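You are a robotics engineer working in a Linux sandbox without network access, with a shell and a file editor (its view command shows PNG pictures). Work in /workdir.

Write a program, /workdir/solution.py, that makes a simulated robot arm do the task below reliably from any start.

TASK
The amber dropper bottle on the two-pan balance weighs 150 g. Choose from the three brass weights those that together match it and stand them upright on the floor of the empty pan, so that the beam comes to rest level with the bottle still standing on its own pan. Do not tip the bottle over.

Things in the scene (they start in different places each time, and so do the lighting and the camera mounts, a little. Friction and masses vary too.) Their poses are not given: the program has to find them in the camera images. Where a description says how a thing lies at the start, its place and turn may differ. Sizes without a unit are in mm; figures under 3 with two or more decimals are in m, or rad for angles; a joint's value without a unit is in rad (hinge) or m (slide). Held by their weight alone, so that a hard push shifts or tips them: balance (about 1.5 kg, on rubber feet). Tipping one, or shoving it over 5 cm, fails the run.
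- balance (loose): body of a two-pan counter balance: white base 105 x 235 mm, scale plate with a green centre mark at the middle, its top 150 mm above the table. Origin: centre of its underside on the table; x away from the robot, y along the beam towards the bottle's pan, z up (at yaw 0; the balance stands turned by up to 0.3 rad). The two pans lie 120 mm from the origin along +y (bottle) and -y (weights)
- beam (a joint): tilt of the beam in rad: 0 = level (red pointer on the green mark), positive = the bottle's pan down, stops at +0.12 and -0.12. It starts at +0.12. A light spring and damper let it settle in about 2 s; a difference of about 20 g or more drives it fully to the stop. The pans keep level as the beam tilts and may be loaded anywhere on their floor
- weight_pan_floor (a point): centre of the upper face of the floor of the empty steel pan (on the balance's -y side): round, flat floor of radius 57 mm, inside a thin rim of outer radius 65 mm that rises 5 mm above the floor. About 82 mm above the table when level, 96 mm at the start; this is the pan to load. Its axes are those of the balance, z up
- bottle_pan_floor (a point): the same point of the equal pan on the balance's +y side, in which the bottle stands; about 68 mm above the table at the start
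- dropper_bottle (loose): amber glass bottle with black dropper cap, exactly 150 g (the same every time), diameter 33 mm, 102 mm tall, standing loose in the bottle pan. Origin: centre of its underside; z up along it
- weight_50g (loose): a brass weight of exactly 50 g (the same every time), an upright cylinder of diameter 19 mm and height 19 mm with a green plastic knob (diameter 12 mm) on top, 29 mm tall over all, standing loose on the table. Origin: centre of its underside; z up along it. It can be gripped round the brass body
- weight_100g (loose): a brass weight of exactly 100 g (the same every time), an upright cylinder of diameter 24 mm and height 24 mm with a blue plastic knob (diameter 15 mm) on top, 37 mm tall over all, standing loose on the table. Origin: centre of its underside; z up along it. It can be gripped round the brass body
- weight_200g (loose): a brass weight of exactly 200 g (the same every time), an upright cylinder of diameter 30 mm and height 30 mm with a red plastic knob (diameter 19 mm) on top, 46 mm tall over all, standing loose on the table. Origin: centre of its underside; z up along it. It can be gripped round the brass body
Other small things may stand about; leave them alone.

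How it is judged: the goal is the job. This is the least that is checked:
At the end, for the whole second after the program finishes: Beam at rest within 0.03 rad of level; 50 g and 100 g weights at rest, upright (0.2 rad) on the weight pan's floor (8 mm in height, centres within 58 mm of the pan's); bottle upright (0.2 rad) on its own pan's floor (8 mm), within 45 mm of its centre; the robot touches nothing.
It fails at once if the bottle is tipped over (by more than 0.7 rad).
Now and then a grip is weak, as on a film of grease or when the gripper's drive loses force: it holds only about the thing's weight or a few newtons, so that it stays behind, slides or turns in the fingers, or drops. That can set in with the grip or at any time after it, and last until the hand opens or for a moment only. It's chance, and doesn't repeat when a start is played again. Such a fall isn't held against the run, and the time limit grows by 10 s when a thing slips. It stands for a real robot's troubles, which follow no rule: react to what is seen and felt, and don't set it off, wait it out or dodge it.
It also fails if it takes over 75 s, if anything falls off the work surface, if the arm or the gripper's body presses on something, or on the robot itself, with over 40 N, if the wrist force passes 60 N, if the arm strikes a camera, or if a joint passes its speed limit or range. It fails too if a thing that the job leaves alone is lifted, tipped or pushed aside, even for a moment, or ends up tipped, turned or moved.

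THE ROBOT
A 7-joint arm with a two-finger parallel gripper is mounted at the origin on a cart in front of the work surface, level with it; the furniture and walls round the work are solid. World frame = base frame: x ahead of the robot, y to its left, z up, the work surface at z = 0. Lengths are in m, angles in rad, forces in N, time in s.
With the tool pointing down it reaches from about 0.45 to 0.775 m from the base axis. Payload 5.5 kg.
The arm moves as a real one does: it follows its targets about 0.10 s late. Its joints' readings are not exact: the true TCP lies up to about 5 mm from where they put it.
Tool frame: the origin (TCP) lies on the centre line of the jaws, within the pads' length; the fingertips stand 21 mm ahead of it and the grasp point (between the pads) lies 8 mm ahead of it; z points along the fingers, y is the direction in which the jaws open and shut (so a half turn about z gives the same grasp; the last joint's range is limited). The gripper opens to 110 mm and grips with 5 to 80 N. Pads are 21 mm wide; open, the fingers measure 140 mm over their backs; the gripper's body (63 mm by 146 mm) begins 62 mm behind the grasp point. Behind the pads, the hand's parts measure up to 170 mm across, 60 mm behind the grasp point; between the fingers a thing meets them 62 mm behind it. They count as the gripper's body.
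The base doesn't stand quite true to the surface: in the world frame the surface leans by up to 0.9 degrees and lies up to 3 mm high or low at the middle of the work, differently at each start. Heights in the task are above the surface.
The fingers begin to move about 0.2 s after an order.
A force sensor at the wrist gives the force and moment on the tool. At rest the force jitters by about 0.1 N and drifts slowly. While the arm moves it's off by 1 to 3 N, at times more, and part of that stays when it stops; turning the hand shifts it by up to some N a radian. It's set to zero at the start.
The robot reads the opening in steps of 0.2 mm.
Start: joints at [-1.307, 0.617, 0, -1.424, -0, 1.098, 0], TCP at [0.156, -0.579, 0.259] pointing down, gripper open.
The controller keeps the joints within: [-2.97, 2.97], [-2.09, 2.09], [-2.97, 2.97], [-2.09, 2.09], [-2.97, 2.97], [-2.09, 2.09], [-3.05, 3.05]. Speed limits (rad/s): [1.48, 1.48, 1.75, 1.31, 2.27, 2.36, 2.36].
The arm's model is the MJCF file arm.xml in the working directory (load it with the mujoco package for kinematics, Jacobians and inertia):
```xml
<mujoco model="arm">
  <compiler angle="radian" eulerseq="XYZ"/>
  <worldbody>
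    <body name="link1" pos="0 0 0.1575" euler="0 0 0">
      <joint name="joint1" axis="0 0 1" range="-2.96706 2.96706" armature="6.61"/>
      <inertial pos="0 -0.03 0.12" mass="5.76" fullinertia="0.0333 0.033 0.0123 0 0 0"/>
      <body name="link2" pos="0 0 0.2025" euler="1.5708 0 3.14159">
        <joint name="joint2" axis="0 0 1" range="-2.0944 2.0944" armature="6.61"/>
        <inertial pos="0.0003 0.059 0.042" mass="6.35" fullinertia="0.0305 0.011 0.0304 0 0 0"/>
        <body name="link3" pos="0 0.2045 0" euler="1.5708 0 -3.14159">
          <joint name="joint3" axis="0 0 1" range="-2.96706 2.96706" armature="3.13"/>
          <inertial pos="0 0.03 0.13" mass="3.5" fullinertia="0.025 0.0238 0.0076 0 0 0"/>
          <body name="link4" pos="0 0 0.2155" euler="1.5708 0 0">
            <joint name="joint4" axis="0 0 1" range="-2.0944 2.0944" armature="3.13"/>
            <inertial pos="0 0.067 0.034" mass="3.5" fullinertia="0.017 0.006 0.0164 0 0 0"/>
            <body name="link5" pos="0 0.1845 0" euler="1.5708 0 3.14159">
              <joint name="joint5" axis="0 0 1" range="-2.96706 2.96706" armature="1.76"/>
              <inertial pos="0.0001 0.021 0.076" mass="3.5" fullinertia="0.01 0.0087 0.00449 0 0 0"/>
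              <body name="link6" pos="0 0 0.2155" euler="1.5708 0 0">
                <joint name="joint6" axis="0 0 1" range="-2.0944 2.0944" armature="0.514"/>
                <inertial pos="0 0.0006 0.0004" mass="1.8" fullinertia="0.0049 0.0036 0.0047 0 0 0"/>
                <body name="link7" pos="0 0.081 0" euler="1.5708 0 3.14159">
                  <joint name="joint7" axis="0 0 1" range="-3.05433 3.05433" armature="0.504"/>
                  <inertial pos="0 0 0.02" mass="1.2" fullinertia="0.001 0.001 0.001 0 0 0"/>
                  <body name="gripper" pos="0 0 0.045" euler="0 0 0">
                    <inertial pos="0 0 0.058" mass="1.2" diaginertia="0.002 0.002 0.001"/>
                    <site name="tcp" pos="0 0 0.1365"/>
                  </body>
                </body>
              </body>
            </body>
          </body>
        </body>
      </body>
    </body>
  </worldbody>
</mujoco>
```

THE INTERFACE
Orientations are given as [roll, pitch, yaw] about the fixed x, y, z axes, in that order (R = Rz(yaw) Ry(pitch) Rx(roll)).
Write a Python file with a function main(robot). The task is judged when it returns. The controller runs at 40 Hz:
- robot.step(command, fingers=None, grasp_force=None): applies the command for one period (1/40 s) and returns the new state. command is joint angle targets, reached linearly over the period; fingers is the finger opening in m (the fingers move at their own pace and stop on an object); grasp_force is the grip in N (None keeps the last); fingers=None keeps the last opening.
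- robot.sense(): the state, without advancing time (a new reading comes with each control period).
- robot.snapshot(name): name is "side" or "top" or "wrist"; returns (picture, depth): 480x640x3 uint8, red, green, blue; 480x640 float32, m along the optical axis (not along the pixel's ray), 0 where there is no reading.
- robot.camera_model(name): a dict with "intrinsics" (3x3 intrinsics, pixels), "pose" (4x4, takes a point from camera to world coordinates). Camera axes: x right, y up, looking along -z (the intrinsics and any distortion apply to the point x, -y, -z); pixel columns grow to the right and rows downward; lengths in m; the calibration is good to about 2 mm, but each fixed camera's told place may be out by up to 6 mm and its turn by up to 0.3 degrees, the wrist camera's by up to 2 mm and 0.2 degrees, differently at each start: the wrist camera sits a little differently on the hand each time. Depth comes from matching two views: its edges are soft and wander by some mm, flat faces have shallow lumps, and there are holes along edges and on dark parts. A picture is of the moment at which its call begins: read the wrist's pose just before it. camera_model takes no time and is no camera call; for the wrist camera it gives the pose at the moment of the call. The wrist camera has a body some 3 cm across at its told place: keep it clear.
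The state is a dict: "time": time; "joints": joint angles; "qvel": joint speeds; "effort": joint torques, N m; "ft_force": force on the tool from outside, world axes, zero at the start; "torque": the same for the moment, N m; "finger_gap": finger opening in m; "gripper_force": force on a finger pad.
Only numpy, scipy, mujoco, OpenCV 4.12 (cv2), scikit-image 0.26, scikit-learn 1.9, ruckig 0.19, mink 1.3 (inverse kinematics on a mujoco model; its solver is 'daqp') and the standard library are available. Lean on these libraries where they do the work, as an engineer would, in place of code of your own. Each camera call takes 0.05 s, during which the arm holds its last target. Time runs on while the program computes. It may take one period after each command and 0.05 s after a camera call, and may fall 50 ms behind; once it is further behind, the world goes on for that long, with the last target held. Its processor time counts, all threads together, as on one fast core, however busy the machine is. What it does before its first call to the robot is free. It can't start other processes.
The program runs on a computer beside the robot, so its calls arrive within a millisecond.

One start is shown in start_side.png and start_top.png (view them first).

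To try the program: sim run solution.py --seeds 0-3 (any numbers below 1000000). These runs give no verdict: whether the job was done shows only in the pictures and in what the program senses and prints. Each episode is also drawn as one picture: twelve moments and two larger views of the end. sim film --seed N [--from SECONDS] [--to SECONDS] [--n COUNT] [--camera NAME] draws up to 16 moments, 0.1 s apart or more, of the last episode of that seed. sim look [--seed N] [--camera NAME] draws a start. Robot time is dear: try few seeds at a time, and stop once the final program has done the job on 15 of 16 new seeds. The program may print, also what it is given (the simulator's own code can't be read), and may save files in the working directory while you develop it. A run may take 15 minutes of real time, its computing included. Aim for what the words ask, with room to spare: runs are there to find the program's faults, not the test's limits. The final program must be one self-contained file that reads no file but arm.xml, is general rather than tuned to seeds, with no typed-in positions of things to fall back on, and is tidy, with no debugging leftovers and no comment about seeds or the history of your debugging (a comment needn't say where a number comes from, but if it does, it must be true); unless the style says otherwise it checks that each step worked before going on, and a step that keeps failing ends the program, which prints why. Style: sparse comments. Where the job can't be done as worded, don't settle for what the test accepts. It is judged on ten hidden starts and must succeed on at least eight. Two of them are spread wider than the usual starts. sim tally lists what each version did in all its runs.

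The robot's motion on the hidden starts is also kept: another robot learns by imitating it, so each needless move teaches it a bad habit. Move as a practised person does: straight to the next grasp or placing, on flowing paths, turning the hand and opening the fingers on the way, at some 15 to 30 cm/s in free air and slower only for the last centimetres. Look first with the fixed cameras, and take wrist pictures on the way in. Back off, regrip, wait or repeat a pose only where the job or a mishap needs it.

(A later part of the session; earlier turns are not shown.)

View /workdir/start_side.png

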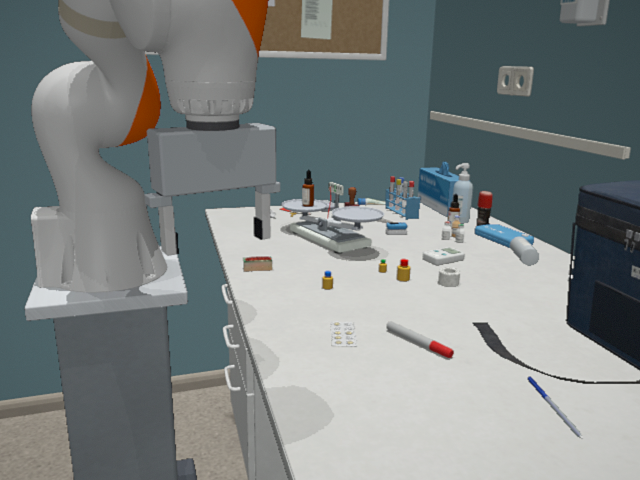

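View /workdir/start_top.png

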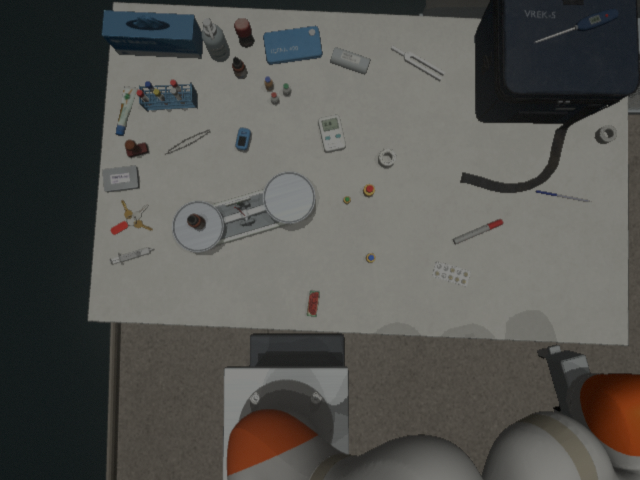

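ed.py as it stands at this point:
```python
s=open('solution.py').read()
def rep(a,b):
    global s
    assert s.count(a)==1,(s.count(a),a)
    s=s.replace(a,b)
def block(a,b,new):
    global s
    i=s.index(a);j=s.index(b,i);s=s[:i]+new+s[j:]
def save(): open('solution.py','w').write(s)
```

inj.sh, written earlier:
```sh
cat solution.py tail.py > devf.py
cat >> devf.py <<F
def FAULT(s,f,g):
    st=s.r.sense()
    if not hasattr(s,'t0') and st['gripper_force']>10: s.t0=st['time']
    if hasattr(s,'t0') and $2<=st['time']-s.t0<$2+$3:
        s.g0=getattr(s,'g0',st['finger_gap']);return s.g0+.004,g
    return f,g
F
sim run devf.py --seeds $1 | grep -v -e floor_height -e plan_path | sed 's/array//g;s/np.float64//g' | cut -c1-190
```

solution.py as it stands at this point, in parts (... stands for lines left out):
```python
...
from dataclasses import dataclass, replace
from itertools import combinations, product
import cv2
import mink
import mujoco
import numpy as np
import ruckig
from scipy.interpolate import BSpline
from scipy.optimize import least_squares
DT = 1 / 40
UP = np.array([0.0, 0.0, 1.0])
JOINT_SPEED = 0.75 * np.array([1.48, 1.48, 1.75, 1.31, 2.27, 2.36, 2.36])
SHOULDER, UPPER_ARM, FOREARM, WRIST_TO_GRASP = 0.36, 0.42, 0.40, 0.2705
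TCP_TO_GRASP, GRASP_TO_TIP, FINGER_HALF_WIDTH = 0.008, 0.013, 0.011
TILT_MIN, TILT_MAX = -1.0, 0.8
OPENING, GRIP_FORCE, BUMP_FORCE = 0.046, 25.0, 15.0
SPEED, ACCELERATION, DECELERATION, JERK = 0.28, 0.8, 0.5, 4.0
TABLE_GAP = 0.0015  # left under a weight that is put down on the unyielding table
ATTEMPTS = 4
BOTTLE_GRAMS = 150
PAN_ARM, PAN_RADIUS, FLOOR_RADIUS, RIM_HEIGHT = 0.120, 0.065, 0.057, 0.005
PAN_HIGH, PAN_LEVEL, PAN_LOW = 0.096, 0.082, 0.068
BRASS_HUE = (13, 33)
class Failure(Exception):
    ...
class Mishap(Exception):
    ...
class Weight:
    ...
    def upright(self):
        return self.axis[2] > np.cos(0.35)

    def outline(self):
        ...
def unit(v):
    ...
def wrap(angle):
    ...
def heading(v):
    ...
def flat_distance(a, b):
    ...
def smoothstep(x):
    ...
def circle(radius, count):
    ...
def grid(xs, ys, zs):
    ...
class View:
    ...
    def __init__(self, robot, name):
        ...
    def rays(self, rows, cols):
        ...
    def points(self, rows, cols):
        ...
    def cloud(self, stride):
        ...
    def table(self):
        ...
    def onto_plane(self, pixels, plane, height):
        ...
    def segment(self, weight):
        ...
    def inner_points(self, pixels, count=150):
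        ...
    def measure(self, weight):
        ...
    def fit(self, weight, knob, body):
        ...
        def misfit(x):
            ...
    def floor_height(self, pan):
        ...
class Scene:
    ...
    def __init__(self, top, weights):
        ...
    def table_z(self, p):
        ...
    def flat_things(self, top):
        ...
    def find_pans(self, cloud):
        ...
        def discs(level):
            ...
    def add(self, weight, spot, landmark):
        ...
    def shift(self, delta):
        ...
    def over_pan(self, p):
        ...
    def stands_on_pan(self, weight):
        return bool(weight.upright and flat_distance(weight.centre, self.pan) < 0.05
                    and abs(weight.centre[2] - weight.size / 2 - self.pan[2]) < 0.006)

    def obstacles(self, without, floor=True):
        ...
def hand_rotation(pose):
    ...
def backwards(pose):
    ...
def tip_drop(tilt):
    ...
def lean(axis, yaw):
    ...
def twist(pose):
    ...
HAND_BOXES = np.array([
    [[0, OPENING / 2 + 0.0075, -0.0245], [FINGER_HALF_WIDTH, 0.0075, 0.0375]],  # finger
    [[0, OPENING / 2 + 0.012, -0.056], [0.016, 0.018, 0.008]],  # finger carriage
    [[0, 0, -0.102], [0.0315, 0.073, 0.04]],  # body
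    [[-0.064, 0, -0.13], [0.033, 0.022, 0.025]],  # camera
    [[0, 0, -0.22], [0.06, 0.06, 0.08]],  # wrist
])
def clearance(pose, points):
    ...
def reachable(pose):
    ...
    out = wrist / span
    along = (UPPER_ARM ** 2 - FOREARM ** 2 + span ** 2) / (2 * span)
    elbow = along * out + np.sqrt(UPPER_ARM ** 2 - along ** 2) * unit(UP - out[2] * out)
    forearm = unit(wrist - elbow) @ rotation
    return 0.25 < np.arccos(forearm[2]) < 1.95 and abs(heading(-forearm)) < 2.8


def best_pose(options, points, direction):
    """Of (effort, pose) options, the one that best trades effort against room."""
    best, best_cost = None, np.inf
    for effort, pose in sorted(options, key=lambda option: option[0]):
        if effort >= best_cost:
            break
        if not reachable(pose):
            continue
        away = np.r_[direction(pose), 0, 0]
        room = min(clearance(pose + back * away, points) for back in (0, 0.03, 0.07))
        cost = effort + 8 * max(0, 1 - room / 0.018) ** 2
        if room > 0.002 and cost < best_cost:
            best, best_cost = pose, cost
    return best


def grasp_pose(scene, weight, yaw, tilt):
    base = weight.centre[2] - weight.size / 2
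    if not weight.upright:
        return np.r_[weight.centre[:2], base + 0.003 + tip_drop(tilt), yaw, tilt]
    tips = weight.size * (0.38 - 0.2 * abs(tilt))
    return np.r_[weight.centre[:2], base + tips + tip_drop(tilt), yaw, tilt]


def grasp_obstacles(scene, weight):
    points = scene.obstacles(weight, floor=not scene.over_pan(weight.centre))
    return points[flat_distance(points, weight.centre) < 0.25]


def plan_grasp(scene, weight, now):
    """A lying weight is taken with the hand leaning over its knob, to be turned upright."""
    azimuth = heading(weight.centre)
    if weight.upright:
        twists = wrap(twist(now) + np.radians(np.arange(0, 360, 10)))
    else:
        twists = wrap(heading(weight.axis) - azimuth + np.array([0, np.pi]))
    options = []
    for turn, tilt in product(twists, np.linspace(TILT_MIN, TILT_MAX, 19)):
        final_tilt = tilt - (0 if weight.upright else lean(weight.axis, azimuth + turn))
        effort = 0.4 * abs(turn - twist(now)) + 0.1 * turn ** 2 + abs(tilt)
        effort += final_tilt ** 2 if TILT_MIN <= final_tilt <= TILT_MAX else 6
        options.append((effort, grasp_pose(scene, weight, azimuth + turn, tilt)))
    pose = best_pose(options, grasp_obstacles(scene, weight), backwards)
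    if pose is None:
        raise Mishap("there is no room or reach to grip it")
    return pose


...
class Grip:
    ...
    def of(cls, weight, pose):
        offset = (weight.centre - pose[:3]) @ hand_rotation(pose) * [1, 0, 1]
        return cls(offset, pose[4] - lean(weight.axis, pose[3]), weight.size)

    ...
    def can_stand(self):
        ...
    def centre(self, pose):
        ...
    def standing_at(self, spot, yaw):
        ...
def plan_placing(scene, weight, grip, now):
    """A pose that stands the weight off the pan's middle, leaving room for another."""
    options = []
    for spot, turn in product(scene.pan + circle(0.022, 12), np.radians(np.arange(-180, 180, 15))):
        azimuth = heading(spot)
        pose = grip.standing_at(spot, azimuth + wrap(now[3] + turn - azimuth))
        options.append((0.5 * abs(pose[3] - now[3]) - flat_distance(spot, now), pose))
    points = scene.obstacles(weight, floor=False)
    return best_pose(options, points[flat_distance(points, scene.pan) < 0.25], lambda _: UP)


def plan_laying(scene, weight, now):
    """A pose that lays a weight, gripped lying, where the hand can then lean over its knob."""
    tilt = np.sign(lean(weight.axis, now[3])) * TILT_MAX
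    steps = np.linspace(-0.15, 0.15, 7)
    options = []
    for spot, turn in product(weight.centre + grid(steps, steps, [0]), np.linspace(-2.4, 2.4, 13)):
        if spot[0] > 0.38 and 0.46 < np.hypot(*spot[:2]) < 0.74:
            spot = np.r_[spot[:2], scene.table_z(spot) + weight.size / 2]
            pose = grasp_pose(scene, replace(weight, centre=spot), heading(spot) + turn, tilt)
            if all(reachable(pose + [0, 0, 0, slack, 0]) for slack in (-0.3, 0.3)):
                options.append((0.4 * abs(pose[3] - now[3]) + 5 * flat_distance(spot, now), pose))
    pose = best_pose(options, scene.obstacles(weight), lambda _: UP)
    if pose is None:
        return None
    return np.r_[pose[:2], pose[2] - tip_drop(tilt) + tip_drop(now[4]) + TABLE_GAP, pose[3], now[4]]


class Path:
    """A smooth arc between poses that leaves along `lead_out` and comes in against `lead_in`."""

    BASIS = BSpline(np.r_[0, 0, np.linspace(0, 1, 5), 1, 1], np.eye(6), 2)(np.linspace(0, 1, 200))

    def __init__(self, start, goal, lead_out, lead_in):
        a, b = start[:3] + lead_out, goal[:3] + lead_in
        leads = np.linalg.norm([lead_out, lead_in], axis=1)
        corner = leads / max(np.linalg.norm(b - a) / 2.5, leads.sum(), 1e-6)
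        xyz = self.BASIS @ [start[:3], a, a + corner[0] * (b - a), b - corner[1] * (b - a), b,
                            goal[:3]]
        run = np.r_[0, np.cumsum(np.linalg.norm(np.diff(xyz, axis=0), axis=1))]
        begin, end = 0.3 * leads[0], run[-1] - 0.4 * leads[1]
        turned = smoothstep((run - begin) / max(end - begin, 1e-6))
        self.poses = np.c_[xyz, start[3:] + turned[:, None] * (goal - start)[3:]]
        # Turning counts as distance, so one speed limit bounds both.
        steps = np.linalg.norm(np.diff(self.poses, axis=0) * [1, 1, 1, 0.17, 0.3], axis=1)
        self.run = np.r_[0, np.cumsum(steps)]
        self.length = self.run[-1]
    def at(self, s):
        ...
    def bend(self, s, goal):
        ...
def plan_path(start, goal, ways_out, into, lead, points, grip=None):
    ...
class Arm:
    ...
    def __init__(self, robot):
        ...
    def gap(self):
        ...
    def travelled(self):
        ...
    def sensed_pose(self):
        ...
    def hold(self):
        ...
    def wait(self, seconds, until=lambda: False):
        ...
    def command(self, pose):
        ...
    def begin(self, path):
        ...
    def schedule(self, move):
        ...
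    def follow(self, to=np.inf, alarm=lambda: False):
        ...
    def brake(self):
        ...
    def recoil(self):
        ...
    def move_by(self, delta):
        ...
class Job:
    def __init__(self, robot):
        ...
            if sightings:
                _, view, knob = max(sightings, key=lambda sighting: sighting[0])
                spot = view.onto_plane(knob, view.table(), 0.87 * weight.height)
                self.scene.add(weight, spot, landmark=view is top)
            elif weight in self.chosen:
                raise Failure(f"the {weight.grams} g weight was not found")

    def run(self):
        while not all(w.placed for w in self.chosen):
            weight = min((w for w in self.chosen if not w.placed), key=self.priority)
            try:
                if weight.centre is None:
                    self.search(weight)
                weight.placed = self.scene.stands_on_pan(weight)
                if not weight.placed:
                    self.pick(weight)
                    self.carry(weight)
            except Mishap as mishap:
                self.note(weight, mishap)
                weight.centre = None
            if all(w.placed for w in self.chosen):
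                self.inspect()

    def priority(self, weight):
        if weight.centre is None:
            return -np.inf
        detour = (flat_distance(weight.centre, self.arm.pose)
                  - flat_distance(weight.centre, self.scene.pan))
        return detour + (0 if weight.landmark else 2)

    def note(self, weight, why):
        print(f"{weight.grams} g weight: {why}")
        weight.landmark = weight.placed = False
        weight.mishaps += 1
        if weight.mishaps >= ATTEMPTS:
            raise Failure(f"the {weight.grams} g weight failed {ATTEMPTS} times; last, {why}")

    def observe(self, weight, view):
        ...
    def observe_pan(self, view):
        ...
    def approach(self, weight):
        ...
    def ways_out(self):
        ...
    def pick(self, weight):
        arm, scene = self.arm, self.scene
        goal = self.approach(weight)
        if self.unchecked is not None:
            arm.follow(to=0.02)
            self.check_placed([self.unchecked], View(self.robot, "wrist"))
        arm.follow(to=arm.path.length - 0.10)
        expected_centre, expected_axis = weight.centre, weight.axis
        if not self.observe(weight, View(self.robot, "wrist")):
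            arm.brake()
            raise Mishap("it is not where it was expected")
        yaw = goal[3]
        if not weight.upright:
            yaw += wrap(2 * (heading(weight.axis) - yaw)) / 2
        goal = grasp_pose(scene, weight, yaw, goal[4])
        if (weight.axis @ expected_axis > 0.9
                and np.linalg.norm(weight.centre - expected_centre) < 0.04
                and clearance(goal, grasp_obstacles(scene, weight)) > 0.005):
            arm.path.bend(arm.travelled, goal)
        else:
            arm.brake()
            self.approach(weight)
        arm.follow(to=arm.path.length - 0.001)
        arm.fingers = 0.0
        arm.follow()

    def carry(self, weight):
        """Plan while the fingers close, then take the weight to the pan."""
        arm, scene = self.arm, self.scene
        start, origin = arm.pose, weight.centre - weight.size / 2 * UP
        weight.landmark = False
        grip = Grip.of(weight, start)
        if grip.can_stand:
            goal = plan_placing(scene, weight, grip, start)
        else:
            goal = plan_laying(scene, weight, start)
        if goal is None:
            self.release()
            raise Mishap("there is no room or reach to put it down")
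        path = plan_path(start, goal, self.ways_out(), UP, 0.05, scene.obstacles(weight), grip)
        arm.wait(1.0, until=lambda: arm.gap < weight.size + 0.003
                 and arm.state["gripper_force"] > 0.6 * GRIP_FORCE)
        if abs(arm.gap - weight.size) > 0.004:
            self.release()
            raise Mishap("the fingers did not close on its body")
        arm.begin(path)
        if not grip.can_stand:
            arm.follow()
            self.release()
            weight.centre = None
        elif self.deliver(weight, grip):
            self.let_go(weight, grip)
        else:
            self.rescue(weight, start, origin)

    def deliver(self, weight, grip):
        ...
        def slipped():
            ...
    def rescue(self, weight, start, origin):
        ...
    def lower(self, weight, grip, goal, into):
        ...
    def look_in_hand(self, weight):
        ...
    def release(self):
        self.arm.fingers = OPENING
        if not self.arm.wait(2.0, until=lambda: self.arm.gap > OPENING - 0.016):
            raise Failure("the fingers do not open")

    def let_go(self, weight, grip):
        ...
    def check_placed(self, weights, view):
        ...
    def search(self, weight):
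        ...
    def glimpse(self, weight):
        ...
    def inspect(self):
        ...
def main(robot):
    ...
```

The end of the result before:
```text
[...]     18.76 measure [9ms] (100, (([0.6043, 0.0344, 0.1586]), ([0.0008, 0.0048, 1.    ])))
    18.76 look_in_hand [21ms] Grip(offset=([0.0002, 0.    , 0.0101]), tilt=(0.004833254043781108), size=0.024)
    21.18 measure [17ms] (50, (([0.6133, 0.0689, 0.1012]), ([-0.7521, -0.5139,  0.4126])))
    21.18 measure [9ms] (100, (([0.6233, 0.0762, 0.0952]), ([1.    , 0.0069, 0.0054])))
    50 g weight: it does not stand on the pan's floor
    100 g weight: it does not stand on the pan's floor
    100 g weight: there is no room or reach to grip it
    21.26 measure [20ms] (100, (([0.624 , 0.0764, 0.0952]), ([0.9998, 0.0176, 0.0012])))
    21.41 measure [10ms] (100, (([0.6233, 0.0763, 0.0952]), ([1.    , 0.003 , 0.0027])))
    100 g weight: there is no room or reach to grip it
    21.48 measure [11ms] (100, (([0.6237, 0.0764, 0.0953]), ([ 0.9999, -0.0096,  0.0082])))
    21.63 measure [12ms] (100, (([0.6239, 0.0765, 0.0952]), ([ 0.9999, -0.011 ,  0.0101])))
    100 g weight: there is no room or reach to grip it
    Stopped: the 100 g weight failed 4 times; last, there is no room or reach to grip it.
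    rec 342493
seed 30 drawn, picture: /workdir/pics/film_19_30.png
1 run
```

```bash
cd /workdir; python - <<'E'
from ed import *
block("def grasp_pose","def grasp_obstacles",'''def endwise(weight, yaw):
    """Whether jaws at this yaw close on the weight's base and knob."""
    return abs(weight.axis @ [-np.sin(yaw), np.cos(yaw), 0]) > 0.7


def grasp_pose(weight, yaw, tilt):
    middle, base = weight.centre, weight.centre[2] - weight.size / 2
    if weight.upright:
        tips = weight.size * (0.38 - 0.2 * abs(tilt))
    elif endwise(weight, yaw):
        middle, tips = middle + (weight.height - weight.size) / 2 * weight.axis, RIM_HEIGHT + 0.003
    else:
        tips = 0.003
    return np.r_[middle[:2], base + tips + tip_drop(tilt), yaw, tilt]


''')
block("    azimuth = heading(weight.centre)\n","    pose = best_pose(options, grasp_obs",'''    azimuth = heading(weight.centre)
    if weight.upright:
        turns = product(twist(now) + np.radians(np.arange(0, 360, 10)), [0])
    else:
        turns = product(heading(weight.axis) - azimuth + np.arange(4) * np.pi / 2, [0, -0.25, 0.25])
    options = []
    for (turn, skew), tilt in product(turns, np.linspace(TILT_MIN, TILT_MAX, 19)):
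        turn = wrap(turn + skew)
        pose = grasp_pose(weight, azimuth + turn, tilt)
        effort = 0.4 * abs(turn - twist(now)) + 0.1 * turn ** 2 + abs(tilt) + 8 * abs(skew)
        if weight.upright:
            effort += tilt ** 2
        else:
            grip = Grip.of(weight, pose)
            effort += grip.tilt ** 2 if grip.can_stand else 6 + endwise(weight, pose[3])
        options.append((effort, pose))
''')
rep("""        return cls(offset, pose[4] - lean(weight.axis, pose[3]), weight.size)
""","""        tilt = np.inf if endwise(weight, pose[3]) else pose[4] - lean(weight.axis, pose[3])
        return cls(offset, tilt, weight.size)
""")
block("    options = []\n    for spot, turn in product(scene.pan","    points = scene.obstacles(weight, floor=False)",'''    others = [w.outline() for w in scene.weights
              if w is not weight and w.centre is not None and scene.over_pan(w.centre)]
    options = []
    for offset in np.vstack([circle(0.022, 12), circle(0.036, 12)]):
        spot = scene.pan + offset
        room = min((flat_distance(o, spot).min() for o in others), default=1) - weight.size / 2
        if room < 0.008:
            continue
        azimuth = heading(spot)
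        effort = 60 * np.linalg.norm(offset) + 80 * max(0, 0.02 - room) - flat_distance(spot, now)
        upright = grip.standing_at(np.zeros(3), 0)
        for yaw in azimuth + wrap(now[3] - azimuth + np.radians(np.arange(0, 360, 15))):
            pose = np.array([*(spot + upright[0] * np.array([np.cos(yaw), np.sin(yaw), 0])
                               + upright[2] * UP), yaw, upright[4]])
            options.append((effort + 0.5 * abs(yaw - now[3]), pose))
''')
rep("""        upright = grip.standing_at(np.zeros(3), 0)
        for yaw in azimuth + wrap(now[3] - azimuth + np.radians(np.arange(0, 360, 15))):
            pose = np.array([*(spot + upright[0] * np.array([np.cos(yaw), np.sin(yaw), 0])
                               + upright[2] * UP), yaw, upright[4]])
            options.append((effort + 0.5 * abs(yaw - now[3]), pose))
""","""        for yaw in azimuth + wrap(now[3] - azimuth + np.radians(np.arange(0, 360, 20))):
            options.append((effort + 0.5 * abs(yaw - now[3]), grip.standing_at(spot, yaw)))
""")
block("def plan_laying","class Path:",'''def plan_laying(scene, weight, now):
    """A pose that lays a weight, gripped lying, where the hand can then lean over its knob."""
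    knob_from_yaw = np.pi / 2 * np.round((heading(weight.axis) - now[3]) / (np.pi / 2))
    points = scene.obstacles(weight)
    points = points[flat_distance(points, now) < 0.5]

    def laying(regrip):
        azimuth = heading(regrip)
        yaw = azimuth + wrap(regrip[3] + np.pi * (regrip[4] < 0) - knob_from_yaw - azimuth)
        z = scene.table_z(regrip) + now[2] - (weight.centre[2] - weight.size / 2) + TABLE_GAP
        return np.array([regrip[0], regrip[1], z, yaw, now[4]])

    def workable(regrip):
        return (all(reachable(regrip + [0, 0, 0, slack, 0]) for slack in (-0.3, 0.3))
                and reachable(laying(regrip)) and clearance(laying(regrip), points) > 0.012)

    steps = np.linspace(-0.18, 0.18, 7)
    options = []
    for spot in weight.centre + grid(steps, steps, [0]):
        if spot[0] < 0.38 or not 0.46 < np.hypot(*spot[:2]) < 0.74:
            continue
        for turn, tilt in product(np.linspace(-2.4, 2.4, 13), (-TILT_MAX, TILT_MAX)):
            z = scene.table_z(spot) + tip_drop(tilt)
            regrip = np.array([spot[0], spot[1], z, heading(spot) + turn, tilt])
            yaws = [now[3], laying(regrip)[3], regrip[3]]
            options.append((0.4 * np.abs(np.diff(yaws)).sum() + 5 * flat_distance(spot, now), regrip))
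    regrip = best_pose(options, points, backwards, workable)
    return None if regrip is None else laying(regrip)


''')
rep("def best_pose(options, points, direction):","def best_pose(options, points, direction, workable=reachable):")
rep("        if not reachable(pose):\n","        if not workable(pose):\n")
rep("            yaw += wrap(2 * (heading(weight.axis) - yaw)) / 2\n        goal = grasp_pose(scene, weight,","            yaw += wrap(heading(weight.axis) - heading(expected_axis))\n        goal = grasp_pose(weight,")
rep("""        expected_centre, expected_axis = weight.centre, weight.axis
""","""        expected_centre, expected_axis = weight.centre, weight.axis
        needed_room = min(0.005, 0.6 * clearance(goal, grasp_obstacles(scene, weight)))
""")
rep("grasp_obstacles(scene, weight)) > 0.005):","grasp_obstacles(scene, weight)) > needed_room):")
rep("""        arm.wait(1.0, until=lambda: arm.gap < weight.size + 0.003
""","""        width = weight.height if endwise(weight, start[3]) else weight.size
        arm.wait(1.0, until=lambda: arm.gap < width + 0.003
""")
rep("abs(arm.gap - weight.size) > 0.004","abs(arm.gap - width) > 0.004")
rep("did not close on its body","did not close on it as planned")
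block("    def run(self)","    def note(",'''    def run(self):
        while not all(w.placed for w in self.chosen):
            weight = min((w for w in self.chosen if not w.placed), key=self.priority)
            try:
                if weight.centre is None:
                    self.search(weight)
                    weight.placed = self.scene.stands_on_pan(weight)
                else:
                    self.pick(weight)
                    self.carry(weight)
            except Mishap as mishap:
                self.note(weight, mishap)
                weight.centre = None
            if all(w.placed for w in self.chosen):
                self.inspect()

    def priority(self, weight):
        """Lost weights first, troublesome or roughly placed ones last, else the shorter way."""
        if weight.centre is None:
            return -1, 0
        rough = not weight.landmark and not weight.mishaps
        detour = (flat_distance(weight.centre, self.arm.pose)
                  - flat_distance(weight.centre, self.scene.pan))
        return max(weight.mishaps - 1, rough), detour

''')
rep("roughly placed ones","roughly located ones")
save()
E
bash inj.sh 17 0.0 0.08; bash inj.sh 7 1.3 0.12;  bash inj.sh 30 0.7 0.12
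```

```text
seed 17: ran (14.78 s, 0.18 s of it while the program computed)
  peaks (forces smoothed over 0.04 s; joint_speed as a share of its limit): {'wrist_N': 5.09, 'joint_speed': 0.6}
  printed:
    0.16 plan_grasp [16ms] (50, ([ 0.3791, -0.2971,  0.0181, -0.6647,  0.    ]), 'pan dist', (0.21366600042531209), 'room', (0.03))
    1.86 measure [9ms] (50, (([ 0.3846, -0.3035,  0.0113]), ([0.0341, 0.0536, 0.998 ])))
    1.86 shift [1ms] (([ 0.0055, -0.0064,  0.0039]), 'pan', ([ 0.4906, -0.118 ,  0.1004]))
    2.56 plan_placing [71ms] (([ 0.4796, -0.0989,  0.1201, -1.0138,  0.    ]), Grip(offset=([0.    , 0.    , 0.0107]), tilt=(0.0), size=0.019))
    3.48 measure [10ms] (50, (([ 0.3878, -0.3004,  0.0418]), ([0.0143, 0.0273, 0.9995])))
    3.48 look_in_hand [26ms] Grip(offset=([-0.0013,  0.    ,  0.0233]), tilt=(0.005319822965381702), size=0.019)
    50 g weight: it was put down for a new grip
    4.51 measure [10ms] (50, (([ 0.3848, -0.3029,  0.0117]), ([-0.0258, -0.0197,  0.9995])))
    4.68 measure [10ms] (50, (([ 0.3848, -0.3027,  0.0119]), ([-0.0103,  0.0001,  0.9999])))
    4.68 plan_grasp [10ms] (50, ([ 0.3848, -0.3027,  0.0226, -0.6633,  0.    ]), 'pan dist', (0.21291627259405124), 'room', (0.03))
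    4.73 measure [9ms] (50, (([ 0.3847, -0.3028,  0.0118]), ([-0.0014, -0.0066,  1.    ])))
    5.21 plan_placing [122ms] (([ 0.4796, -0.0989,  0.1201, -1.0123,  0.    ]), Grip(offset=([0.    , 0.    , 0.0107]), tilt=(0.0), size=0.019))
    6.83 measure [15ms] (50, (([ 0.4634, -0.1348,  0.152 ]), ([ 0.0035, -0.0108,  0.9999])))
    6.83 look_in_hand [31ms] Grip(offset=([-0.0001,  0.    ,  0.0108]), tilt=(-0.010959998225136073), size=0.019)
    7.63 plan_grasp [16ms] (100, ([ 0.6052, -0.2755,  0.0248, -0.7125,  0.    ]), 'pan dist', (0.1947376768806205), 'room', (0.021454821670892018))
    8.01 measure [14ms] (50, (([ 0.4797, -0.0987,  0.1112]), ([0.0009, 0.0026, 1.    ])))
    8.83 measure [12ms] (100, (([ 0.6061, -0.2761,  0.0157]), ([-0.0476,  0.0259,  0.9985])))
    8.83 shift [1ms] (([ 0.001 , -0.0006,  0.001 ]), 'pan', ([ 0.4916, -0.1186,  0.1026]))
    9.53 plan_placing [50ms] (([ 0.5026, -0.1377,  0.1242, -1.0616,  0.    ]), Grip(offset=([0.    , 0.    , 0.0101]), tilt=(0.0), size=0.024))
    10.96 measure [9ms] (100, (([ 0.5258, -0.1677,  0.1558]), ([0.002 , 0.0076, 1.    ])))
    10.96 look_in_hand [23ms] Grip(offset=([-0.0006,  0.    ,  0.0098]), tilt=(0.005522511690174522), size=0.024)
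    13.41 measure [16ms] (50, (([ 0.4784, -0.1006,  0.0964]), ([-0.0163,  0.0189,  0.9997])))
    13.41 measure [11ms] (100, (([ 0.5025, -0.139 ,  0.0985]), ([-0.0125,  0.0251,  0.9996])))
    Done: the weights are on the pan and the beam rests at +0.001 rad.
    rec 383837
seed 17 drawn, picture: /workdir/pics/film_20_17.png
1 run
seed 7: ran (18.94 s, 0.24 s of it while the program computed)
  peaks (forces smoothed over 0.04 s; joint_speed as a share of its limit): {'wrist_N': 4.8, 'joint_speed': 0.64}
  printed:
    0.10 plan_grasp [13ms] (50, ([ 0.3482, -0.3709,  0.0168, -0.817 ,  0.    ]), 'pan dist', (0.3675178185757575), 'room', (0.025713474763367154))
    1.57 measure [14ms] (50, (([ 0.3439, -0.3713,  0.0098]), ([-0.0426, -0.0089,  0.9991])))
    1.57 shift [1ms] (([-0.0042, -0.0004,  0.0038]), 'pan', ([ 0.5985, -0.1063,  0.1028]))
    2.35 plan_placing [125ms] (([ 0.6176, -0.1173,  0.1225, -0.4679,  0.    ]), Grip(offset=([0.    , 0.    , 0.0107]), tilt=(0.0), size=0.019))
    50 g weight: it slipped out of the fingers
    4.97 measure [11ms] (50, (([ 0.5504, -0.1999,  0.0143]), ([-0.3443, -0.9384, -0.029 ])))
    5.12 measure [15ms] (50, (([ 0.5502, -0.1999,  0.0142]), ([-0.3333, -0.9424, -0.0268])))
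    5.12 plan_grasp [16ms] (50, ([ 0.5502, -0.1999,  0.0247, -1.9107,  0.8   ]), 'pan dist', (0.10535093783815977), 'room', (0.009565983328366872))
    6.70 measure [14ms] (50, (([ 0.5481, -0.1995,  0.0124]), ([-0.3369, -0.9413, -0.0235])))
    7.40 plan_placing [71ms] (([ 0.6085, -0.1005,  0.1208,  0.529 , -0.7708]), Grip(offset=([-0.0075,  0.    ,  0.0073]), tilt=(-0.7707963267948965), size=0.019))
    11.32 measure [15ms] (50, (([ 0.6081, -0.1153,  0.1624]), ([0.1044, 0.0275, 0.9942])))
    11.32 look_in_hand [32ms] Grip(offset=([-0.0074,  0.    ,  0.0075]), tilt=(-0.7998595959190837), size=0.019)
    12.10 plan_grasp [25ms] (100, ([ 0.5209, -0.1517,  0.0287,  0.4094, -0.4   ]), 'pan dist', (0.08991229597503353), 'room', (0.0220099850130454))
    12.47 measure [18ms] (50, (([ 0.6151, -0.0944,  0.1135]), ([-0.016 ,  0.0364,  0.9992])))
    13.15 measure [17ms] (100, (([ 0.5249, -0.1524,  0.0168]), ([-0.0043, -0.0244,  0.9997])))
    13.15 shift [1ms] (([ 0.004 , -0.0008, -0.0005]), 'pan', ([ 0.6025, -0.107 ,  0.1038]))
    13.85 plan_placing [36ms] (([ 0.5835, -0.118 ,  0.1267,  0.4094, -0.4   ]), Grip(offset=([0.0045, 0.    , 0.0106]), tilt=(-0.3999999999999999), size=0.024))
    15.07 measure [10ms] (100, (([ 0.5537, -0.1324,  0.1535]), ([-0.0347, -0.0135,  0.9993])))
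    15.07 look_in_hand [29ms] Grip(offset=([0.0045, 0.    , 0.0106]), tilt=(-0.36309944662012794), size=0.024)
    17.52 measure [13ms] (50, (([ 0.6146, -0.0956,  0.0976]), ([-0.0331,  0.0687,  0.9971])))
    17.52 measure [11ms] (100, (([ 0.5831, -0.1199,  0.0995]), ([-0.0067, -0.0364,  0.9993])))
    Done: the weights are on the pan and the beam rests at -0.000 rad.
    rec 382733
seed 7 drawn, picture: /workdir/pics/film_21_7.png
1 run
seed 30: ran (21.32 s, 0.12 s of it while the program computed)
  peaks (forces smoothed over 0.04 s; joint_speed as a share of its limit): {'wrist_N': 5.13, 'joint_speed': 0.67}
  printed:
    0.10 plan_grasp [16ms] (50, ([ 0.5192, -0.2116,  0.0163, -0.7361,  0.    ]), 'pan dist', (0.26936751381231633), 'room', (0.02021483127927339))
    2.35 measure [9ms] (50, (([ 0.5219, -0.2107,  0.0112]), ([0.0885, 0.1709, 0.9813])))
    2.35 shift [1ms] (([0.0028, 0.0009, 0.0056]), 'pan', ([0.6034, 0.046 , 0.0963]))
    3.05 plan_placing [74ms] (([ 0.5924,  0.0651,  0.116 , -1.0851,  0.    ]), Grip(offset=([0.    , 0.    , 0.0107]), tilt=(0.0), size=0.019))
    50 g weight: it slipped out of the fingers
    5.10 measure [14ms] (50, (([ 0.5733, -0.0708,  0.0108]), ([ 0.4805,  0.8769, -0.0136])))
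    5.25 measure [11ms] (50, (([ 0.5735, -0.0697,  0.0107]), ([ 0.4897,  0.8718, -0.011 ])))
    5.25 plan_grasp [15ms] (100, ([ 0.5146, -0.1547,  0.0233, -1.2059,  0.    ]), 'pan dist', (0.21951900634694171), 'room', (0.03))
    6.03 measure [14ms] (100, (([ 0.5175, -0.1561,  0.0129]), ([-0.0639,  0.0308,  0.9975])))
    6.03 shift [1ms] (([ 0.0029, -0.0014, -0.0003]), 'pan', ([0.6063, 0.0447, 0.096 ]))
    6.72 plan_placing [118ms] (([ 0.6063,  0.0667,  0.1176, -1.5549,  0.    ]), Grip(offset=([0.    , 0.    , 0.0101]), tilt=(0.0), size=0.024))
    8.35 measure [16ms] (100, (([0.593 , 0.033 , 0.1509]), ([0.008 , 0.0224, 0.9997])))
    8.35 look_in_hand [34ms] Grip(offset=([0.0006, 0.    , 0.0098]), tilt=(0.022143561055787173), size=0.024)
    9.10 plan_grasp [21ms] (50, ([ 0.5764, -0.0711,  0.017 , -2.0826,  0.    ]), 'pan dist', (0.11957115109648062), 'room', (0.01908929087667547))
    9.47 measure [16ms] (100, (([0.6064, 0.0672, 0.1096]), ([-0.0145,  0.0195,  0.9997])))
    10.12 measure [12ms] (50, (([ 0.5727, -0.0706,  0.0107]), ([ 0.4963,  0.8678, -0.0235])))
    12.82 measure [10ms] (50, (([ 0.4531, -0.1899,  0.01  ]), ([ 0.4163,  0.9092, -0.0055])))
    12.97 measure [12ms] (50, (([ 0.4532, -0.1901,  0.01  ]), ([ 0.4173,  0.9087, -0.0126])))
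    12.97 plan_grasp [9ms] (50, ([ 0.4532, -0.1901,  0.0205, -2.0013, -0.8   ]), 'pan dist', (0.2802619846055985), 'room', (0.02833566813169182))
    14.20 measure [16ms] (50, (([ 0.4533, -0.192 ,  0.012 ]), ([ 0.4157,  0.9095, -0.0077])))
    14.90 plan_placing [48ms] (([ 0.5909,  0.0161,  0.1165, -1.9995,  0.7708]), Grip(offset=([0.0075, 0.    , 0.0073]), tilt=(0.7707963267948965), size=0.019))
    17.50 measure [9ms] (50, (([0.5801, 0.0067, 0.1575]), ([0.0472, 0.1052, 0.9933])))
    17.50 look_in_hand [23ms] Grip(offset=([0.0077, 0.    , 0.0066]), tilt=(0.7954273575010916), size=0.019)
    19.95 measure [10ms] (50, (([0.5953, 0.0237, 0.0921]), ([-0.0328,  0.0248,  0.9992])))
    19.95 measure [15ms] (100, (([0.6061, 0.0683, 0.0938]), ([-0.0151,  0.0259,  0.9996])))
    Done: the weights are on the pan and the beam rests at +0.004 rad.
    rec 342493
seed 30 drawn, picture: /workdir/pics/film_22_30.png
1 run
```

```bash
cd /workdir; python - <<'E'
from ed import *
rep("self.axis[2] > np.cos(0.35)","self.axis[2] > np.cos(0.6)")
rep("""        return bool(weight.upright and flat_distance(weight.centre, self.pan) < 0.05
""","""        inside_rim = flat_distance(weight.centre, self.pan) + weight.size / 2 < FLOOR_RADIUS + 0.002
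        return bool(weight.upright and inside_rim
""")
rep("""        self.arm.fingers = OPENING
        if not self.arm.wait(2.0, until=lambda: self.arm.gap > OPENING - 0.016):
""","""        self.arm.fingers = OPENING
        loose = np.clip(self.arm.gap + 0.006, OPENING - 0.016, OPENING - 0.003)
        if not self.arm.wait(2.0, until=lambda: self.arm.gap > loose):
""")
save()
E
cp tail.py tail0.py; cat >> tail.py <<'E'
_seg=View.segment
View.segment=lambda v,w: [] if v.origin[2]>1 and w.grams==50 else _seg(v,w)
_pg=plan_grasp;_once=[]
def plan_grasp(sc,w,now):
    if not w.upright and not _once:
        _once.append(1);return grasp_pose(w,now[3]+wrap(2*(heading(w.axis)+np.pi/2-now[3]))/2,0.)
    return _pg(sc,w,now)
E
bash inj.sh 3 0.7 0.15; mv tail0.py tail.py; awk 'length>100' solution.py; sed -n '/^class Job/,$p' solution.py
```

```text
seed 3: ran (25.08 s, 0.18 s of it while the program computed)
  peaks (forces smoothed over 0.04 s; joint_speed as a share of its limit): {'wrist_N': 4.91, 'joint_speed': 0.74}
  printed:
    0.19 plan_grasp [17ms] (100, ([ 0.5195, -0.328 ,  0.0212, -0.5633,  0.    ]), 'pan dist', (0.31330547903309197), 'room', (0.03))
    2.17 measure [12ms] (100, (([ 0.5186, -0.3253,  0.0131]), ([-0.0249,  0.03  ,  0.9992])))
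    2.17 shift [1ms] (([-0.0009,  0.0028,  0.002 ]), 'pan', ([ 0.4348, -0.0234,  0.0963]))
    2.87 plan_placing [82ms] (([ 0.4539, -0.0344,  0.118 , -0.5633,  0.    ]), Grip(offset=([0.    , 0.    , 0.0101]), tilt=(0.0), size=0.024))
    100 g weight: it slipped out of the fingers
    4.94 measure [11ms] (100, (([ 0.4579, -0.1945,  0.0128]), ([-0.9303,  0.3662, -0.0202])))
    5.12 measure [13ms] (100, (([ 0.4577, -0.1942,  0.0127]), ([-0.9416,  0.3363, -0.0161])))
    5.12 plan_grasp [1ms] (100, ([ 0.4516, -0.1921,  0.0217, -1.9138,  0.    ]), 'pan dist', (0.16952356224300835), 'room', (0.025931942907238405))
    6.22 measure [13ms] (100, (([ 0.4552, -0.1949,  0.0122]), ([-0.9504,  0.3109, -0.0125])))
    8.92 measure [14ms] (100, (([ 0.5206, -0.3134,  0.0133]), ([-0.9817, -0.1899, -0.0151])))
    9.07 measure [15ms] (100, (([ 0.5206, -0.3134,  0.0132]), ([-0.9826, -0.1856, -0.0036])))
    9.07 plan_grasp [14ms] (100, ([ 0.5206, -0.3134,  0.0212,  0.1867, -0.8   ]), 'pan dist', (0.30243310031138876), 'room', (0.021542917891614735))
    12.09 measure [12ms] (100, (([ 0.5241, -0.3106,  0.0146]), ([-0.9831, -0.1824, -0.015 ])))
    12.79 plan_placing [34ms] (([ 0.4227, -0.0163,  0.1143, -0.5146,  0.7708]), Grip(offset=([0.0057, 0.    , 0.0055]), tilt=(0.7707963267948965), size=0.024))
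    16.44 measure [9ms] (100, (([ 0.4174, -0.0473,  0.1573]), ([-0.0767,  0.0199,  0.9969])))
    16.44 look_in_hand [24ms] Grip(offset=([0.0062, 0.    , 0.0047]), tilt=(0.7826896431766129), size=0.024)
    17.19 plan_grasp [16ms] (50, ([ 0.4874, -0.2504,  0.021 , -0.9506,  0.    ]), 'pan dist', (0.23300594492836124), 'room', (0.03))
    17.57 measure [13ms] (100, (([ 0.416 , -0.0135,  0.1078]), ([-0.0276, -0.0312,  0.9991])))
    18.92 measure [10ms] (50, (([ 0.4849, -0.2571,  0.0103]), ([-0.0602,  0.0037,  0.9982])))
    19.62 plan_placing [55ms] (([ 0.4539, -0.0344,  0.1165, -0.6016,  0.    ]), Grip(offset=([0.    , 0.    , 0.0107]), tilt=(0.0), size=0.019))
    21.24 measure [13ms] (50, (([ 0.4596, -0.0719,  0.1488]), ([-0.0107, -0.0053,  0.9999])))
    21.24 look_in_hand [32ms] Grip(offset=([-0.0001,  0.    ,  0.0105]), tilt=(0.005378320719331794), size=0.019)
    23.69 measure [8ms] (50, (([ 0.4537, -0.0358,  0.0927]), ([-0.0323,  0.0145,  0.9994])))
    23.69 measure [7ms] (100, (([ 0.415 , -0.0153,  0.0943]), ([-0.0252, -0.0021,  0.9997])))
    Done: the weights are on the pan and the beam rests at -0.001 rad.
    rec 371652
seed 3 drawn, picture: /workdir/pics/film_23_3.png
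1 run
                if not 0.5 < cv2.contourArea(contour) * 0.004 ** 2 / (np.pi * PAN_RADIUS ** 2) < 1.6:
            options.append((0.4 * np.abs(np.diff(yaws)).sum() + 5 * flat_distance(spot, now), regrip))
class Job:
    def __init__(self, robot):
        self.robot, self.arm = robot, Arm(robot)
        weights = [Weight(50, 0.019, 0.012, 0.029, (45, 85)),
                   Weight(100, 0.024, 0.015, 0.037, (100, 125)),
                   Weight(200, 0.030, 0.019, 0.046, (-8, 8))]
        self.chosen = next(group for n in (1, 2, 3) for group in combinations(weights, n)
                           if sum(w.grams for w in group) == BOTTLE_GRAMS)
        self.unchecked = None
        top, side = View(robot, "top"), View(robot, "side")
        self.scene = Scene(top, weights)
        for weight in weights:
            sightings = [(score * trust, view, knob) for view, trust in ((top, 1), (side, 0.3))
                         for score, knob, _ in view.segment(weight)]
            if sightings:
                _, view, knob = max(sightings, key=lambda sighting: sighting[0])
                spot = view.onto_plane(knob, view.table(), 0.87 * weight.height)
                self.scene.add(weight, spot, landmark=view is top)
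            elif weight in self.chosen:
                raise Failure(f"the {weight.grams} g weight was not found")

    def run(self):
        while not all(w.placed for w in self.chosen):
            weight = min((w for w in self.chosen if not w.placed), key=self.priority)
            try:
                if weight.centre is None:
                    self.search(weight)
                    weight.placed = self.scene.stands_on_pan(weight)
                else:
                    self.pick(weight)
                    self.carry(weight)
            except Mishap as mishap:
                self.note(weight, mishap)
                weight.centre = None
            if all(w.placed for w in self.chosen):
                self.inspect()

    def priority(self, weight):
        """Lost weights first, troublesome or roughly located ones last, else the shorter way."""
        if weight.centre is None:
            return -1, 0
        rough = not weight.landmark and not weight.mishaps
        detour = (flat_distance(weight.centre, self.arm.pose)
                  - flat_distance(weight.centre, self.scene.pan))
        return max(weight.mishaps - 1, rough), detour

    def note(self, weight, why):
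        print(f"{weight.grams} g weight: {why}")
        weight.landmark = weight.placed = False
        weight.mishaps += 1
        if weight.mishaps >= ATTEMPTS:
            raise Failure(f"the {weight.grams} g weight failed {ATTEMPTS} times; last, {why}")

    def observe(self, weight, view):
        """Update a resting weight, and the map with it, from a wrist picture."""
        seen = view.measure(weight)
        if seen is None:
            return False
        centre, weight.axis = seen
        if weight.landmark and flat_distance(centre, weight.centre) < 0.03:
            self.scene.shift(centre - weight.centre)
        weight.centre = centre
        weight.axis = UP if weight.upright else unit(weight.axis * [1, 1, 0])
        if self.scene.over_pan(centre):
            self.observe_pan(view)
        return True

    def observe_pan(self, view):
        floor = view.floor_height(self.scene.pan)
        if floor is not None:
            self.scene.pan[2] = floor
        return floor

    def approach(self, weight):
        arm = self.arm
        goal = plan_grasp(self.scene, weight, arm.pose)
        offset, into = (arm.pose - goal)[:3], backwards(goal)
        in_line = (np.linalg.norm(np.cross(offset, into)) < 0.008 + 0.2 * offset @ into
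                   and np.abs(arm.pose - goal)[3:].max() < 0.2)
        if in_line:
            arm.begin(Path(arm.pose, goal, -offset / 5, 0.6 * (offset @ into) * into))
        else:
            arm.begin(plan_path(arm.pose, goal, self.ways_out(), into, 0.12,
                                self.scene.obstacles(weight)))
        return goal

    def ways_out(self):
        """Directions in which the hand may leave; in free air it may also head straight off."""
        above_pan = self.arm.pose[2] - self.scene.pan[2]
        if above_pan < -0.01:
            return [backwards(self.arm.pose)]
        return [UP] if above_pan < 0.04 else [np.zeros(3), UP]

    def pick(self, weight):
        arm, scene = self.arm, self.scene
        goal = self.approach(weight)
        if self.unchecked is not None:
            arm.follow(to=0.02)
            self.check_placed([self.unchecked], View(self.robot, "wrist"))
        arm.follow(to=arm.path.length - 0.10)
        expected_centre, expected_axis = weight.centre, weight.axis
        needed_room = min(0.005, 0.6 * clearance(goal, grasp_obstacles(scene, weight)))
        if not self.observe(weight, View(self.robot, "wrist")):
            arm.brake()
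            raise Mishap("it is not where it was expected")
        yaw = goal[3]
        if not weight.upright:
            yaw += wrap(heading(weight.axis) - heading(expected_axis))
        goal = grasp_pose(weight, yaw, goal[4])
        if (weight.axis @ expected_axis > 0.9
                and np.linalg.norm(weight.centre - expected_centre) < 0.04
                and clearance(goal, grasp_obstacles(scene, weight)) > needed_room):
            arm.path.bend(arm.travelled, goal)
        else:
            arm.brake()
            self.approach(weight)
        arm.follow(to=arm.path.length - 0.001)
        arm.fingers = 0.0
        arm.follow()

    def carry(self, weight):
        """Plan while the fingers close, then take the weight to the pan."""
        arm, scene = self.arm, self.scene
        start, origin = arm.pose, weight.centre - weight.size / 2 * UP
        weight.landmark = False
        grip = Grip.of(weight, start)
        if grip.can_stand:
            goal = plan_placing(scene, weight, grip, start)
        else:
            goal = plan_laying(scene, weight, start)
        if goal is None:
            self.release()
            raise Mishap("there is no room or reach to put it down")
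        path = plan_path(start, goal, self.ways_out(), UP, 0.05, scene.obstacles(weight), grip)
        width = weight.height if endwise(weight, start[3]) else weight.size
        arm.wait(1.0, until=lambda: arm.gap < width + 0.003
                 and arm.state["gripper_force"] > 0.6 * GRIP_FORCE)
        if abs(arm.gap - width) > 0.004:
            self.release()
            raise Mishap("the fingers did not close on it as planned")
        arm.begin(path)
        if not grip.can_stand:
            arm.follow()
            self.release()
            weight.centre = None
        elif self.deliver(weight, grip):
            self.let_go(weight, grip)
        else:
            self.rescue(weight, start, origin)

    def deliver(self, weight, grip):
        """Follow the path onto the pan. False if the weight slips or the hand is stopped."""
        arm, path = self.arm, self.arm.path
        held_gap, goal = arm.gap, path.poses[-1]
        spot = grip.centre(goal)

        def slipped():
            return arm.gap < held_gap - 0.003

        try:
            if not arm.follow(to=path.length - 0.05, alarm=slipped):
                return False
            seen = self.look_in_hand(weight) or grip
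            if abs(seen.tilt - grip.tilt) > 0.25:
                arm.brake()
                return False
            if (np.linalg.norm(seen.offset - grip.offset) > 0.002
                    or abs(seen.tilt - grip.tilt) > 0.08):
                grip.offset, grip.tilt = seen.offset, seen.tilt
            path.bend(arm.travelled, grip.standing_at(np.r_[spot[:2], self.scene.pan[2]], goal[3]))
            return arm.follow(alarm=slipped)
        except Mishap as mishap:
            print(f"{weight.grams} g weight: {mishap}")
            return False

    def rescue(self, weight, start, origin):
        """If the weight is still in the fingers, stand it on the nearer support."""
        arm = self.arm
        arm.wait(0.15)
        grip = self.look_in_hand(weight) if arm.gap > 0.004 else None
        if grip is not None:
            onward = arm.travelled > arm.path.length / 2 and grip.can_stand
            goal = plan_placing(self.scene, weight, grip, arm.pose) if onward else None
            if goal is not None:
                self.lower(weight, grip, goal, UP)
                self.let_go(weight, grip)
                return
        held = arm.gap > 0.004
        if held:
            goal = grip.standing_at(origin, start[3]) if grip and grip.can_stand else start
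            self.lower(weight, grip, goal + [0, 0, TABLE_GAP, 0, 0], backwards(start))
        self.release()
        raise Mishap("it was put down for a new grip" if held else "it slipped out of the fingers")

    def lower(self, weight, grip, goal, into):
        arm = self.arm
        offset = (arm.pose - goal)[:3]
        if np.linalg.norm(np.cross(offset, into)) < 0.03:
            arm.begin(Path(arm.pose, goal, np.zeros(3), 0.8 * abs(offset @ into) * into))
        else:
            arm.begin(plan_path(arm.pose, goal, self.ways_out(), into, 0.05,
                                self.scene.obstacles(weight), grip))
        arm.follow()

    def look_in_hand(self, weight):
        pose = self.arm.sensed_pose()
        view = View(self.robot, "wrist")
        self.observe_pan(view)
        seen = view.measure(weight)
        if seen is None or np.linalg.norm(seen[0] - pose[:3]) > 0.045:
            return None
        weight.centre, weight.axis = seen
        return Grip.of(weight, pose)

    def release(self):
        self.arm.fingers = OPENING
        loose = np.clip(self.arm.gap + 0.006, OPENING - 0.016, OPENING - 0.003)
        if not self.arm.wait(2.0, until=lambda: self.arm.gap > loose):
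            raise Failure("the fingers do not open")

    def let_go(self, weight, grip):
        self.release()
        weight.centre, weight.axis = grip.centre(self.arm.pose), UP
        weight.placed, self.unchecked = True, weight

    def check_placed(self, weights, view):
        """Check that the weights stand on the pan; returns those that are out of sight."""
        self.unchecked = None
        unseen = [w for w in weights if not self.observe(w, view)]
        for weight in weights:
            if weight not in unseen and not self.scene.stands_on_pan(weight):
                self.note(weight, "it does not stand on the pan's floor")
        return unseen

    def search(self, weight):
        """Find a weight again after a mishap, once it has come to rest."""
        arm = self.arm
        self.release()
        for _ in range(3):
            for _ in range(12):
                before = weight.centre
                if not self.observe(weight, View(self.robot, "wrist")):
                    break
                if before is not None and np.linalg.norm(weight.centre - before) < 0.002:
                    return
                arm.wait(0.15)
            weight.centre = None
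            spot = self.glimpse(weight)
            goal = np.r_[spot[:2], self.scene.pan[2] + 0.1, heading(spot), 0]
            goal[:2] *= np.clip(np.hypot(*spot[:2]), 0.46, 0.76) / np.hypot(*spot[:2])
            goal[3] += np.clip(wrap(heading(spot - self.scene.pan) - goal[3]), -2, 2)
            arm.begin(plan_path(arm.pose, goal, self.ways_out(), UP, 0,
                                self.scene.obstacles(weight)))
            arm.follow()
        raise Failure(f"the {weight.grams} g weight was lost from sight")

    def glimpse(self, weight):
        """Roughly where the fixed cameras see a weight; failing that, under the hand."""
        for name in ("top", "side"):
            view = View(self.robot, name)
            for score, knob, body in view.segment(weight):
                if score > 0.3:
                    return np.median(view.points(*np.hstack([knob, body])), axis=0)
        return self.arm.pose[:3]

    def inspect(self):
        """Withdraw, let the beam settle, and check the weights and the beam."""
        arm, scene = self.arm, self.scene
        if arm.pose[2] < scene.pan[2] + 0.07:
            arm.move_by(0.09 * unit(UP + backwards(arm.pose)))
        floors = []
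        while len(floors) < 3 or np.ptp(floors[-3:]) > 0.0005:
            if len(floors) > 25:
                raise Failure("the beam does not come to rest")
            arm.wait(0.22)
            view = View(self.robot, "wrist")
            floor = self.observe_pan(view)
            if floor is None:
                raise Failure("the pan cannot be seen for the final check")
            floors.append(floor)
        unseen = self.check_placed(self.chosen, view)
        if not all(w.placed for w in self.chosen):
            return
        beam = (scene.pan[2] - view.table() @ np.r_[scene.pan[:2], 1] - PAN_LEVEL) / PAN_ARM
        if abs(beam) < 0.03:
            print(f"Done: the weights are on the pan and the beam rests at {beam:+.3f} rad.")
            return
        if not unseen:
            raise Failure(f"the weights are on the pan but the beam rests at {beam:+.3f} rad")
        for weight in unseen:
            self.note(weight, "it is missing from the pan")
            weight.centre = None


def main(robot):
    try:
        Job(robot).run()
    except (Failure, Mishap) as why:
        print(f"Stopped: {why}.")
```

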